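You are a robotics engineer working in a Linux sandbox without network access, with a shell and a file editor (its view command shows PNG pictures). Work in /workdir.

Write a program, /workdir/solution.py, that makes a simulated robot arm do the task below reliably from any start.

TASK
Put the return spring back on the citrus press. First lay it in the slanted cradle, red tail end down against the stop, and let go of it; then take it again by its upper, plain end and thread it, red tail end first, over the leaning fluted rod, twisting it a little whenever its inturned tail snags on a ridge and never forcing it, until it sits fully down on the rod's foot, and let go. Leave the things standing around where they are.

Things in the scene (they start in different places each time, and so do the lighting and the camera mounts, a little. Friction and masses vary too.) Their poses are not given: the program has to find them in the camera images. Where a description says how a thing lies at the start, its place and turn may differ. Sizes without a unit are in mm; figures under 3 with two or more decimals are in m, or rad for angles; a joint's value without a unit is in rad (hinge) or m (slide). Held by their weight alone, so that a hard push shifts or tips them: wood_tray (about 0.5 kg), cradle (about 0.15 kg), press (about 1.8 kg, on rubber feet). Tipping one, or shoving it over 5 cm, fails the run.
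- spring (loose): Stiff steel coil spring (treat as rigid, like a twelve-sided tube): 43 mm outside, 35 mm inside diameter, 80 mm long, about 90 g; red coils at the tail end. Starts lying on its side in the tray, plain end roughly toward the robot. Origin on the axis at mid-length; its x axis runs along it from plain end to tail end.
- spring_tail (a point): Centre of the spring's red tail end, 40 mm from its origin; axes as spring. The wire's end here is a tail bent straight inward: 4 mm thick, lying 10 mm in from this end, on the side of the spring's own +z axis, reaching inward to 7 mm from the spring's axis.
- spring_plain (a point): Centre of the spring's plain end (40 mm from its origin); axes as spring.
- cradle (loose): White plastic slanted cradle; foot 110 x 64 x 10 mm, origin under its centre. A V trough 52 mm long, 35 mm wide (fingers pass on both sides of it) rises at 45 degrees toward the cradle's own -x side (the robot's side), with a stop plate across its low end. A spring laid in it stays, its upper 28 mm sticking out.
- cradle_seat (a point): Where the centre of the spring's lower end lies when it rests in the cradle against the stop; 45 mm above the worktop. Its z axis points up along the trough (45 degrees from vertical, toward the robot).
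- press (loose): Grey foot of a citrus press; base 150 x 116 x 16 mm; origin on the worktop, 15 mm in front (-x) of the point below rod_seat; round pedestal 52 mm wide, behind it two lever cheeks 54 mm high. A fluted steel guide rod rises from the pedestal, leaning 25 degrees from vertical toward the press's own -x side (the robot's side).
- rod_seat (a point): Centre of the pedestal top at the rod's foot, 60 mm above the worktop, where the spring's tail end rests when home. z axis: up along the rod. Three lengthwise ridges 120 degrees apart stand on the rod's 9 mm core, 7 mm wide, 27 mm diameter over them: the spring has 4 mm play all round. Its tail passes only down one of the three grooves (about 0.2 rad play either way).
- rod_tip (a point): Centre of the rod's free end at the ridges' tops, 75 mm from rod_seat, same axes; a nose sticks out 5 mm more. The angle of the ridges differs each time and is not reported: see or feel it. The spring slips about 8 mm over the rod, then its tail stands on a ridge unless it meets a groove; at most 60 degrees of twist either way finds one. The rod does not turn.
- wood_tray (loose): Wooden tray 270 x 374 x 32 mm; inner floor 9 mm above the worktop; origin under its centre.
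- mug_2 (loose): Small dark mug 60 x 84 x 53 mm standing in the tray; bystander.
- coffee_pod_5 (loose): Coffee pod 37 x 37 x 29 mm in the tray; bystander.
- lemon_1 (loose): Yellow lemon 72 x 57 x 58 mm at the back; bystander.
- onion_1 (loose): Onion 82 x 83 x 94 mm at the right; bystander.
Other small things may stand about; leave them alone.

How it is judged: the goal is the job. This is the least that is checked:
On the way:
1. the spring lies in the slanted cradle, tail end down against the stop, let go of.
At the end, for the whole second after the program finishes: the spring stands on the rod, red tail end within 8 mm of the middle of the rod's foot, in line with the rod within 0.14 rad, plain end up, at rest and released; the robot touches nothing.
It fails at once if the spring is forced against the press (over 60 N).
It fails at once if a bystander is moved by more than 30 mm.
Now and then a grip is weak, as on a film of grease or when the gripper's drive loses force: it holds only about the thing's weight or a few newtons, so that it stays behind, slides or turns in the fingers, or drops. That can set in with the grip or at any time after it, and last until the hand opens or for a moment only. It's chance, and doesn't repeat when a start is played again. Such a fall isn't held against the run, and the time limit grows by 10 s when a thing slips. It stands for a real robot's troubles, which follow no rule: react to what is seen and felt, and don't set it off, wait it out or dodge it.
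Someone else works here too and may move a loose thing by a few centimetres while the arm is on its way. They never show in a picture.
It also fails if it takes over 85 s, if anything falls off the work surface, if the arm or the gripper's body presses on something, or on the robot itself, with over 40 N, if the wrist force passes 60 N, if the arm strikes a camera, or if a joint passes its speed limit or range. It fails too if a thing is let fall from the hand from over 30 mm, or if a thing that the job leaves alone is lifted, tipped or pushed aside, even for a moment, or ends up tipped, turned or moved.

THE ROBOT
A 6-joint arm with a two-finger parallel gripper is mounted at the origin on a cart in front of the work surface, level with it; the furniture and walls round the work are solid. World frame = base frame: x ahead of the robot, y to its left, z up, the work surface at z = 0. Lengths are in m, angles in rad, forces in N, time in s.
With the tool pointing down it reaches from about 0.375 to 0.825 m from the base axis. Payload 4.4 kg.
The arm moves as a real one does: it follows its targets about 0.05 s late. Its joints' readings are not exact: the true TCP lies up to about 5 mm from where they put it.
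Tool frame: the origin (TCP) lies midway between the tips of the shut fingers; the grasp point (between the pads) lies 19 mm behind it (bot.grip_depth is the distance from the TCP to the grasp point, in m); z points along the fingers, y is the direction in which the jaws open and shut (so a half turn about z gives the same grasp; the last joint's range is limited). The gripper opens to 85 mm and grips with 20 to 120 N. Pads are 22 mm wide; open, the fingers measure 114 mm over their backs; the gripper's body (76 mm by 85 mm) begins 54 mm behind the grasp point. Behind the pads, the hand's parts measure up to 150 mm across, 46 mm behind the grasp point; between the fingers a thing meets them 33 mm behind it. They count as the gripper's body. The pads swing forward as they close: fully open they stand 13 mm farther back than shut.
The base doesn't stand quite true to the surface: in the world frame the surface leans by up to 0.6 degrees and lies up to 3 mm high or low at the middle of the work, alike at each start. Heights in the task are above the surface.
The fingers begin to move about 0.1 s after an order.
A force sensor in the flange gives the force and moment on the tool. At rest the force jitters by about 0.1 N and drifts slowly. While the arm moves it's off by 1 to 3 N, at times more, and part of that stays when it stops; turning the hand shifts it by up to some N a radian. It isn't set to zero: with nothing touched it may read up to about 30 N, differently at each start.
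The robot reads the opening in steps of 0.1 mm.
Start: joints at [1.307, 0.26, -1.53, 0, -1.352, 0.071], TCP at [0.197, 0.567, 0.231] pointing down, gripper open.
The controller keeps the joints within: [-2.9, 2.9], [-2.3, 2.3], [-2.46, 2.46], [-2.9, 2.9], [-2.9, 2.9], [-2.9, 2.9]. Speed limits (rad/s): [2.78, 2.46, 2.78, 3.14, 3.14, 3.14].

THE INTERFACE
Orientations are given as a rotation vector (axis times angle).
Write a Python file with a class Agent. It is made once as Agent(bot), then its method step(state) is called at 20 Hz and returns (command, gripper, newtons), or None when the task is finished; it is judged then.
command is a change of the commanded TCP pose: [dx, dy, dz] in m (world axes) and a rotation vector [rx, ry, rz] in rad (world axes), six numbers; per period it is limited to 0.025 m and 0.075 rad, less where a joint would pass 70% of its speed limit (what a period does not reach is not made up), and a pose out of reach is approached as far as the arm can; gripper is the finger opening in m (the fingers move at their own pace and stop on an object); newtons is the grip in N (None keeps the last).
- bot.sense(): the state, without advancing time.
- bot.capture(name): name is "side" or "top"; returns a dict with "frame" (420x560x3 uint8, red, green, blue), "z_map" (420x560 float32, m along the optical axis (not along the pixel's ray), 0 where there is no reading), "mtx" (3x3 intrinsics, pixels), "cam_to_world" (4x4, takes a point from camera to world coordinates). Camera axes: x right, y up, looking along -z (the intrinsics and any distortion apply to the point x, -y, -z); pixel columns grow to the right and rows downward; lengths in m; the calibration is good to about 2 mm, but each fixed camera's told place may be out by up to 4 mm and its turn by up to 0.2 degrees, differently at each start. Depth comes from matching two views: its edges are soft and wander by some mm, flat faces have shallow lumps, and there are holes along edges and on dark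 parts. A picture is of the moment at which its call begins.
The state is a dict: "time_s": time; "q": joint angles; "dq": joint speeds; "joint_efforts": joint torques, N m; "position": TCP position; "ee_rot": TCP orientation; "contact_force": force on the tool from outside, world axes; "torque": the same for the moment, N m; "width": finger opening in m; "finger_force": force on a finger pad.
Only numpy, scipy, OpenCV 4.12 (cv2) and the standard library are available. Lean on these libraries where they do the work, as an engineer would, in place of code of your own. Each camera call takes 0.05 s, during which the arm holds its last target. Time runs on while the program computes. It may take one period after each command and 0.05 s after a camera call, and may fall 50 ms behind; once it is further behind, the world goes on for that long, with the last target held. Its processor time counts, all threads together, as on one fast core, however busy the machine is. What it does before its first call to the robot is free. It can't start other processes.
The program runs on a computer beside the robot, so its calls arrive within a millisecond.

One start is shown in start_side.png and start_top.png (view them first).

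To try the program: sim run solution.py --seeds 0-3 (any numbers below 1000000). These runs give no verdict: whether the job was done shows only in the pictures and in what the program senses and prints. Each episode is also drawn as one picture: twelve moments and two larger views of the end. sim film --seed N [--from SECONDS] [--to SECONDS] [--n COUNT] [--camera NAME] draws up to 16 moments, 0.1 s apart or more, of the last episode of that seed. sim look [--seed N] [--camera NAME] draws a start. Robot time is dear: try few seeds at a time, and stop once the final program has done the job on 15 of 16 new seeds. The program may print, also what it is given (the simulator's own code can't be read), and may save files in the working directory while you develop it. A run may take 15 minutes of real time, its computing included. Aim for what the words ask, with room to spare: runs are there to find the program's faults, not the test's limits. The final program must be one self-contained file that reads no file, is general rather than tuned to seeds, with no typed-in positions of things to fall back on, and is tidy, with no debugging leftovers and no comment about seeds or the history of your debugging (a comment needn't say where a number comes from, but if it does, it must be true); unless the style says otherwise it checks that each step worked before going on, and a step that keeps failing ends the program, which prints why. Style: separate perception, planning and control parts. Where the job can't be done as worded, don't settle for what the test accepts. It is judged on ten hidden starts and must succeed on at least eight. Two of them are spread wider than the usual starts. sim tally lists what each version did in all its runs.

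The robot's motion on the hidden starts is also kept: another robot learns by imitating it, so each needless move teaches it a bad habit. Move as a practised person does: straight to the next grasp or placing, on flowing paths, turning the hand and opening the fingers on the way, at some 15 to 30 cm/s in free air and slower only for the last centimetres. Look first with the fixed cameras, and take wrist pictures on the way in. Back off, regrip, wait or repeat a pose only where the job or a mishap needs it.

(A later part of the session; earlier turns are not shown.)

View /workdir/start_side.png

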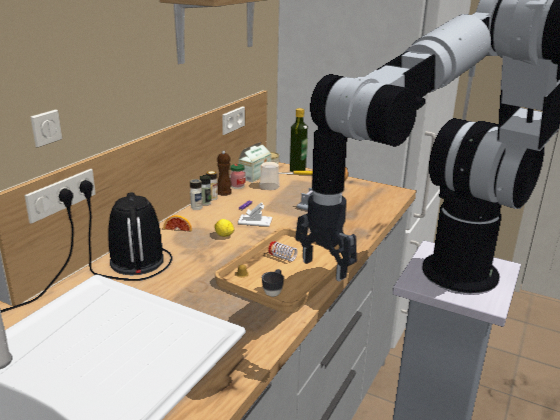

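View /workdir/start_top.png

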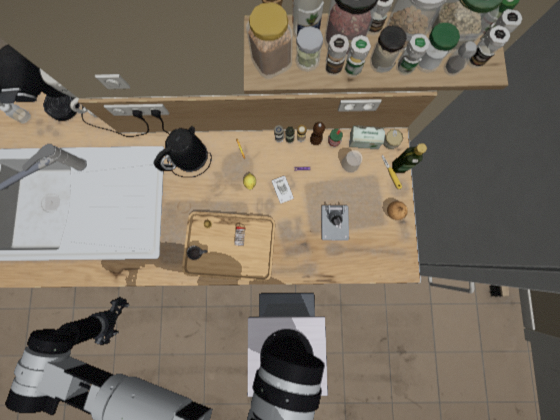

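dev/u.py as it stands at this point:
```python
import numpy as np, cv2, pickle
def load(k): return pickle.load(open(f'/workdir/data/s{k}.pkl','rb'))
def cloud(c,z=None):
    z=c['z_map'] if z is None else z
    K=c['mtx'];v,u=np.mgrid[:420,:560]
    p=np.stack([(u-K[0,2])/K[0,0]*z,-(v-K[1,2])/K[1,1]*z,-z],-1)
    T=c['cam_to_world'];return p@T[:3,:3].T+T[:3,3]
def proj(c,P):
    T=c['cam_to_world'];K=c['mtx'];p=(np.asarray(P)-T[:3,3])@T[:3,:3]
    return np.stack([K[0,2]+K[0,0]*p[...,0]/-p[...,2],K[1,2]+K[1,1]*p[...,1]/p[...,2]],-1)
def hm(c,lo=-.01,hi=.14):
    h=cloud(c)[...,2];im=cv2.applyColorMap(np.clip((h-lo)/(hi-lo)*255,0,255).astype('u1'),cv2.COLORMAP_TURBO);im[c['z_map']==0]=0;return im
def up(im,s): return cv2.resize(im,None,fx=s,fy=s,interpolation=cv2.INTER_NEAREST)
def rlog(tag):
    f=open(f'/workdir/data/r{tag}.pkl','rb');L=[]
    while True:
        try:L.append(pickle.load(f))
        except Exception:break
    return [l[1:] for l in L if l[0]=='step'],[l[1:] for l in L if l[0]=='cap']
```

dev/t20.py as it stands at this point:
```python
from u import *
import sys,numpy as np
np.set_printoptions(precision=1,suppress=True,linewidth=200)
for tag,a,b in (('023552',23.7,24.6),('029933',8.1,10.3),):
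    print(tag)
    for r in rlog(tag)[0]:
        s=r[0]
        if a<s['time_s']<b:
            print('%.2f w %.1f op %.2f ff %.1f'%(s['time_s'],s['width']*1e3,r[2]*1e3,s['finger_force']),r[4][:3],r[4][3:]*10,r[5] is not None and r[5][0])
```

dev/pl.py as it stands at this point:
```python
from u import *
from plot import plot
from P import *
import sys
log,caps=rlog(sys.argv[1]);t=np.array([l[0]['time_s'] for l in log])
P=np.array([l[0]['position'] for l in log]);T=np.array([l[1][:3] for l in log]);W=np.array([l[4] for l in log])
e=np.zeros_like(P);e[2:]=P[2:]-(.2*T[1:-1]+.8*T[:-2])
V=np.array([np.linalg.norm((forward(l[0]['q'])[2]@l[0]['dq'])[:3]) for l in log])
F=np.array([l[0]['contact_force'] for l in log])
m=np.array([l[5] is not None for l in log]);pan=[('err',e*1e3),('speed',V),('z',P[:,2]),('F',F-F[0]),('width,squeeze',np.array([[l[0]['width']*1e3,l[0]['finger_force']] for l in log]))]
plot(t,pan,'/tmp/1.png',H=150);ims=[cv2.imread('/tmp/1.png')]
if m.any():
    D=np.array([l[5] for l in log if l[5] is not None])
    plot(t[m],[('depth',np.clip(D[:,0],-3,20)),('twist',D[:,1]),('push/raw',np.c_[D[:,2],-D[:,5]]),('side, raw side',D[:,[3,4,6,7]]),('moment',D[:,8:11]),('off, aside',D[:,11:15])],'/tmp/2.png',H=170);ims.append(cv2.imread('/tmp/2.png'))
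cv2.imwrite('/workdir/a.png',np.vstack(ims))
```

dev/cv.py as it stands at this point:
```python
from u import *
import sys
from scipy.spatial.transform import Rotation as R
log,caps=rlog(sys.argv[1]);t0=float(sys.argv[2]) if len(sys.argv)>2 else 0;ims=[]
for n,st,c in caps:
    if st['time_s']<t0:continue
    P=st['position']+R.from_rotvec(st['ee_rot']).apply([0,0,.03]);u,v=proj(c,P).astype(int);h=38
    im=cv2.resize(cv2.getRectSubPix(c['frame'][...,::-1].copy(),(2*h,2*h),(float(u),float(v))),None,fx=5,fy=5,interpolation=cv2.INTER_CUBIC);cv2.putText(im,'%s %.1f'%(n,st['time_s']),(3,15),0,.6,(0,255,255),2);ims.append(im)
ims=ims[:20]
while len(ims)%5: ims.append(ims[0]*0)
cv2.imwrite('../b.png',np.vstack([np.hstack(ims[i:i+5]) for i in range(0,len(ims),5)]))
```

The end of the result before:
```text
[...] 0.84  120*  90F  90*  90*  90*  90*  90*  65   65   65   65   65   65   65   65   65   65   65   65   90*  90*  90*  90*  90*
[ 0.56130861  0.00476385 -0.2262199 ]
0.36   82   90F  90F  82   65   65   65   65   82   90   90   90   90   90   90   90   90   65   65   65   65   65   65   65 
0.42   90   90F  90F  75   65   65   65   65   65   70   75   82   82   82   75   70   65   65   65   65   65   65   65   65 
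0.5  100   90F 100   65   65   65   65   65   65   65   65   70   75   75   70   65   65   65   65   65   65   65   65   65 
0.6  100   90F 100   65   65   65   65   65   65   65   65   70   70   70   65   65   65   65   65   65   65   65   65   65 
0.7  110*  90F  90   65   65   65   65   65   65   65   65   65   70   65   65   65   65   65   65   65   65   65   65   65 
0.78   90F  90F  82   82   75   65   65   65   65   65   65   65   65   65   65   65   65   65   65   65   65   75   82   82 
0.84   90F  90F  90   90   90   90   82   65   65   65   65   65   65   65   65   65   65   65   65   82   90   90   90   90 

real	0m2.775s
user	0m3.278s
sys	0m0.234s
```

```bash
cd /workdir; sim run dev/inject.py --seeds 18,19,24 | grep -v -e printed: -e 'gap .* None None' -e ' touch to_go 6'
```

```text
seed 18: ran (31.67 s, 0.27 s of it while the program computed)
  peaks (forces smoothed over 0.04 s; joint_speed as a share of its limit): {'wrist_N': 36.57, 'joint_speed': 0.55}; upsets: ['cradle was moved 35 mm at 5.9 s']
    LOG 048082
       grasp [0.611 0.295 0.025] [ 0.963  0.271 -0.   ] 0.042 70 0.075 False None
       watch top (array([ 3. , -1.3]), 0.81) 0.0 [-3.4 12.  -8.4 -1.  -0.4 -0.2]
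      6.8 s: the cradle has been moved
       watch side (array([ 0.3, -0.2]), 0.82) 0.0 [-3.5 12.3 -9.3 -0.4 -1.  -0.2]
       watch side (array([-0. ,  0.1]), 0.88) 0.0 [-3.4 12.3 -9.2 -0.5 -1.  -0.2]
       8.3 touch to_go 4.0 push 22.4 aside [0. 0.]
       gap cradle 0.6 [0.1 0.4] [ 693.6 -104.8  210.8] {'spring': [0.8, -1.8], 'press': [0.2, -1.7], 'cradle': [0.3, -1.9]}
       grasp [ 0.723 -0.099  0.036] [ 0.695  0.154 -0.702] 0.065 12 0.066 False ()
     10.1 s: the spring lies in the cradle
       watch top (array([-1. ,  0.4]), 0.84) 0.0 [ -3.5   8.9 -10.1   1.5  -0.3   0.9]
       watch side (array([-0.3, -0.2]), 0.67) 0.0 [ -3.6   8.8 -10.1   1.   -0.2  -0.5]
       INJECT 11.7 [ 0.646 -0.188  0.141]
     12.6 s: the spring has slipped out of the fingers
       grasp [ 0.61  -0.251  0.012] [ 0.994 -0.107 -0.   ] 0.054 65 0.075 False None
       watch top (array([-0.4,  0.1]), 0.89) 0.0 [ -4.6   7.7 -10.2   1.2   0.2   0.3]
       watch side (array([0.2, 2. ]), 0.85) 0.0 [-0.2  7.3 -8.2 -2.9 -2.7  2.2]
       gap cradle 0.1 [-0.2 -0.2] [ 695.7 -110.4  222.2] {'spring': [0.8, -1.8], 'press': [0.3, -1.6], 'cradle': [0.5, -1.8]}
       grasp [ 0.725 -0.104  0.036] [ 0.693  0.162 -0.702] 0.065 12 0.066 False ()
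     21.4 s: the spring lies in the cradle
       watch top (array([-0.2,  0. ]), 0.8) 0.0 [-0.   6.7 -8.5 -0.  -0.3 -0.2]
       watch side (array([-0.1, -0.3]), 0.66) 0.0 [-0.1  6.7 -8.5 -0.5  0.2 -1.5]
       watch side (array([0.5, 0.5]), 0.51) 0.0 [ 2.   7.  -7.4 -1.7 -0.6 -1.2]
       watch top None None [ 2.   7.  -7.4 -1.7 -0.6 -1.2]
       watch side (array([ 0. , -0.2]), 0.58) 0.0007747668790903379 [ 1.9  7.  -7.5 -1.5  0.2 -1.2]
       29.3 touch to_go 1.2 push 14.5 aside [-0.  -0.1]
       gap press -1.9 [-1.  -0.9] [ 605.9 -348.1 -372.5] {'spring': [0.8, -1.8], 'press': [0.2, -1.7], 'cradle': [0.5, -1.8]}
     30.3 s: the spring sits on the rod's foot
seed 19: stopped at 14.91 s: the force at the wrist passed 60 N (14.91 s, 0.16 s of it while the program computed)
  peaks (forces smoothed over 0.04 s; joint_speed as a share of its limit): {'wrist_N': 67.48, 'joint_speed': 0.48}
    LOG 037485
       grasp [0.594 0.223 0.031] [ 0.77  -0.638  0.   ] 0.042 65 0.075 False None
       watch top (array([1.5, 1.1]), 0.72) 0.0 [ 4.8  5.8 -1.6 -0.1 -0.4  0.2]
       watch side (array([ 0.5, -1.5]), 0.82) 0.0 [ 1.9  9.4 -2.8  4.2  1.5 -0.3]
       7.4 touch to_go 1.1 push 6.8 aside [0. 0.]
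       gap cradle 1.4 [-0.2  0.2] [ 527.7   -8.3 -343.6] {'spring': [-0.4, -1.2], 'cradle': [-0.8, -1.1]}
       grasp [ 0.556 -0.019  0.043] [ 0.669 -0.233 -0.706] 0.065 22 0.066 False ()
      8.9 s: the spring lies in the cradle
       watch top (array([-0.3, -0.4]), 0.71) 0.0 [ 1.8  8.4 -3.5 -0.5 -0.8 -1.2]
       watch side (array([-0.3,  0.4]), 0.69) 0.0 [ 1.7  7.8 -3.8 -0.4 -2.  -0.2]
       watch side (array([ 0. , -0.9]), 0.74) 0.0 [ 0.3  8.9 -4.4  0.8 -0.3 -0.9]
       watch top None None [ 0.3  8.9 -4.4  0.8 -0.3 -0.9]
       watch side (array([ 0. , -0.2]), 0.63) 0.0009381440082380103 [ 0.2  8.9 -4.4  1.2  0.6 -0.9]
       INJECT 14.1 [ 0.628 -0.182  0.159]
     14.9 s: the spring is being forced
seed 24: ran (31.08 s, 0.93 s of it while the program computed)
  peaks (forces smoothed over 0.04 s; joint_speed as a share of its limit): {'wrist_N': 12.49, 'joint_speed': 0.41}; upsets: ['cradle was moved 35 mm at 6.4 s']
    LOG 014918
       grasp [0.575 0.288 0.027] [ 0.97  -0.245 -0.   ] 0.042 65 0.075 False None
       watch top (array([2.9, 0.8]), 0.63) 0.0 [ 2.9 11.4 -5.3  0.3 -0.3  0.4]
       INJECT 6.6 [ 0.527 -0.129  0.088]
      7.5 s: the spring has slipped out of the fingers
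      8.7 s: the cradle has been moved
       grasp [ 0.599 -0.312  0.014] [ 0.864 -0.504  0.   ] 0.032 70 0.066 False None
     13.2 s: the spring is not where it was
       grasp [ 0.599 -0.312  0.014] [ 0.86  -0.511  0.   ] 0.032 70 0.066 False None
     18.7 s: the spring is not where it was
       grasp [ 0.599 -0.312  0.014] [ 0.86 -0.51 -0.  ] 0.032 70 0.066 False None
     24.2 s: the spring is not where it was
       grasp [ 0.599 -0.312  0.014] [ 0.86  -0.509  0.   ] 0.032 70 0.066 False None
     29.7 s: the spring is not where it was
    Stopped: pick_up went wrong 4 times, last: the spring is not where it was
seed 18 drawn, picture: /workdir/pics/film_63_18.png
seed 19 drawn, picture: /workdir/pics/film_63_19.png
seed 24 drawn, picture: /workdir/pics/film_63_24.png
3 run
```

```bash
cd /workdir/dev; cat > t20.py <<'E'
from u import *
import sys,numpy as np
np.set_printoptions(precision=1,suppress=True,linewidth=200)
for tag,a,b in eval(sys.argv[1]):
    print(tag)
    for r in rlog(tag)[0]:
        s=r[0]
        if a<s['time_s']<b:
            print('%.2f w %.1f op %.2f ff %.1f'%(s['time_s'],s['width']*1e3,r[2]*1e3,s['finger_force']),r[4][:3],r[4][3:]*10,r[5] is not None and r[5][0].round(1),s['position']*1e3)
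E
python3 t20.py "(('037485',14,15),('048082',7.5,8.7))"; python3 pl.py 048082; python3 cv.py 014918 10
```

View /workdir/b.png

```text
037485
14.01 w 42.5 op 0.00 ff 28.7 [-0.8 -0.4 -0.2] [-0.   0.   0.2] 11.9 [ 628.2 -182.4  160. ]
14.06 w 42.5 op 0.00 ff 28.7 [-0.2 -0.  -0.4] [ 0.2 -0.1  0.1] 12.3 [ 628.2 -182.4  159.6]
14.11 w 42.5 op 42.83 ff 28.7 [-0.6 -0.1 -0.5] [0.1 0.  0. ] 13.6 [ 628.2 -182.4  159.2]
14.21 w 42.5 op 42.83 ff 28.7 [-0.6 -0.4 -0.4] [-0.1  0.2  0.2] 14.3 [ 628.2 -182.4  158.4]
14.26 w 42.5 op 42.83 ff 28.7 [ 0.1  0.1 -0.3] [0.2 0.2 0.1] 14.8 [ 628.6 -182.4  158. ]
14.31 w 44.5 op 42.81 ff 0.1 [-0.3 -0.1  1. ] [ 0.3 -0.3  0.3] 15.7 [ 629.4 -182.5  157.4]
14.36 w 44.5 op 42.79 ff 0.0 [-0.6 -0.5  1.2] [ 0.5 -0.6  0.1] 16.9 [ 630.3 -182.8  156.5]
14.41 w 44.5 op 42.77 ff 0.0 [-0.3 -0.6  1.2] [ 0.5 -0.7  0.1] 18.6 [ 631.  -183.1  155. ]
14.46 w 44.5 op 42.75 ff 0.0 [-0.4 -0.4  0.8] [ 0.4 -0.7  0.1] 20.6 [ 631.6 -183.3  153. ]
14.51 w 44.5 op 42.73 ff 0.0 [-0.5 -0.5  1.7] [ 0.4 -0.6 -0.1] 23.1 [ 632.3 -183.5  150.6]
14.56 w 44.5 op 42.71 ff 0.0 [-0.8 -0.5  0.4] [ 0.4 -0.5  0. ] 26.0 [ 633.2 -183.8  147.9]
14.61 w 44.5 op 42.69 ff 0.0 [-0.3  0.5  0.7] [ 0.7 -0.6  0.2] 29.2 [ 634.4 -183.9  145. ]
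14.66 w 44.5 op 42.67 ff 0.0 [-0.4 -0.4  0.9] [ 0.6 -0.8  0. ] 32.4 [ 635.7 -184.1  142.1]
14.71 w 44.5 op 42.65 ff 0.0 [-0.7  0.   0.6] [ 0.5 -0.6  0.1] 35.5 [ 637.  -184.6  139.2]
14.76 w 44.5 op 42.63 ff 0.0 [-0.7 -0.6  0.6] [ 0.4 -0.5  0.1] 38.7 [ 638.2 -185.1  136.4]
14.81 w 44.5 op 42.61 ff 0.0 [-0.5 -0.2  1.2] [ 0.4 -0.8  0.1] 41.7 [ 639.4 -185.6  133.6]
14.86 w 44.5 op 66.00 ff 22.2 [-19.1  -0.1  41.2] [10.5 24.9  4.5] 41.7 [ 640.3 -186.   131.1]
048082
7.54 w 42.2 op 42.59 ff 30.5 [-3.9 -7.3 -0. ] [ 1.6 -3.5  2.4] False [ 693.7 -118.    96. ]
7.59 w 42.2 op 42.59 ff 30.5 [-3.  -6.8 -0.8] [ 1.6 -3.7  2.6] False [ 694.2 -117.8   91. ]
7.64 w 42.2 op 42.59 ff 30.5 [-3.3 -6.3  0.3] [ 1.6 -3.7  2.5] False [ 694.3 -117.8   86.6]
7.69 w 42.2 op 42.59 ff 30.5 [-3.3 -7.3 -0.2] [ 1.4 -3.6  2.5] False [ 694.3 -117.9   83.1]
7.74 w 42.2 op 42.59 ff 30.5 [-2.7 -6.2 -0.1] [ 1.6 -3.6  2.3] False [ 694.5 -117.9   80.2]
7.79 w 42.2 op 42.59 ff 30.5 [-3.3 -6.6  0.1] [ 1.5 -3.5  2.4] False [ 694.7 -118.    78.1]
7.84 w 42.2 op 42.59 ff 30.5 [0.  0.1 0.1] [-0.1  0.1 -0.1] False [ 694.9 -118.    76.3]
7.89 w 42.2 op 42.59 ff 30.5 [-0.3  0.2  0.1] [-0.   0.2 -0. ] False [ 695.1 -118.    75.1]
7.94 w 42.6 op 42.59 ff 17.1 [-0.4 -0.2  0.7] [-0.2  0.1  0.1] False [ 695.3 -118.1   74.3]
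7.99 w 42.6 op 42.59 ff 13.9 [-0.4 -0.1 -0. ] [-0.1  0.2  0. ] False [ 695.3 -118.1   73.3]
8.04 w 42.6 op 42.59 ff 13.8 [-0.3 -0.2  0.4] [0.  0.1 0.1] False [ 695.2 -118.1   72. ]
8.09 w 42.6 op 42.59 ff 13.8 [-0.7  0.3  0. ] [-0.1  0.2  0.1] False [ 695.  -118.1   70.5]
8.14 w 42.6 op 42.59 ff 13.8 [-0.5  0.6  0.7] [-0.1  0.1  0. ] False [ 694.8 -118.1   69. ]
8.19 w 42.6 op 42.59 ff 13.8 [-0.7  0.4  0.2] [-0.1  0.1 -0. ] False [ 694.8 -118.1   67.7]
8.24 w 42.6 op 42.59 ff 14.1 [0.4 1.  2.3] [ 1.   1.5 -0.7] False [ 694.8 -118.1   66.6]
8.29 w 42.6 op 66.00 ff 15.7 [ 1.6  4.9 21.3] [ 4.1 14.3 -3.4] False [ 694.8 -118.1   66.3]
8.34 w 42.6 op 66.00 ff 15.5 [ 1.2  4.7 20.5] [ 4.  14.5 -3.2] False [ 694.8 -118.1   66.3]
8.39 w 42.6 op 66.00 ff 15.5 [ 1.4  4.6 20.1] [ 4.  14.4 -3.3] False [ 694.8 -118.1   66.3]
8.44 w 48.6 op 66.00 ff 0.0 [0.6 0.4 1.7] [-0.2  0.8 -0.1] False [ 694.9 -118.1   66. ]
8.49 w 55.8 op 66.00 ff 0.0 [0.2 0.1 0.7] [-0.3  0.7  0. ] False [ 694.7 -118.1   65.8]
8.59 w 65.9 op 66.00 ff 0.0 [-0.1  0.   1.2] [-0.1  0.9 -0.1] False [ 694.1 -118.1   65.3]
8.64 w 66.0 op 66.00 ff 0.0 [-0.6  0.3  0.7] [-0.3  0.7 -0. ] False [ 693.7 -118.1   65. ]
8.69 w 66.0 op 66.00 ff 0.0 [-0.4 -0.5  0.9] [-0.6  0.6  0.1] False [ 693.7 -118.    65.2]
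```

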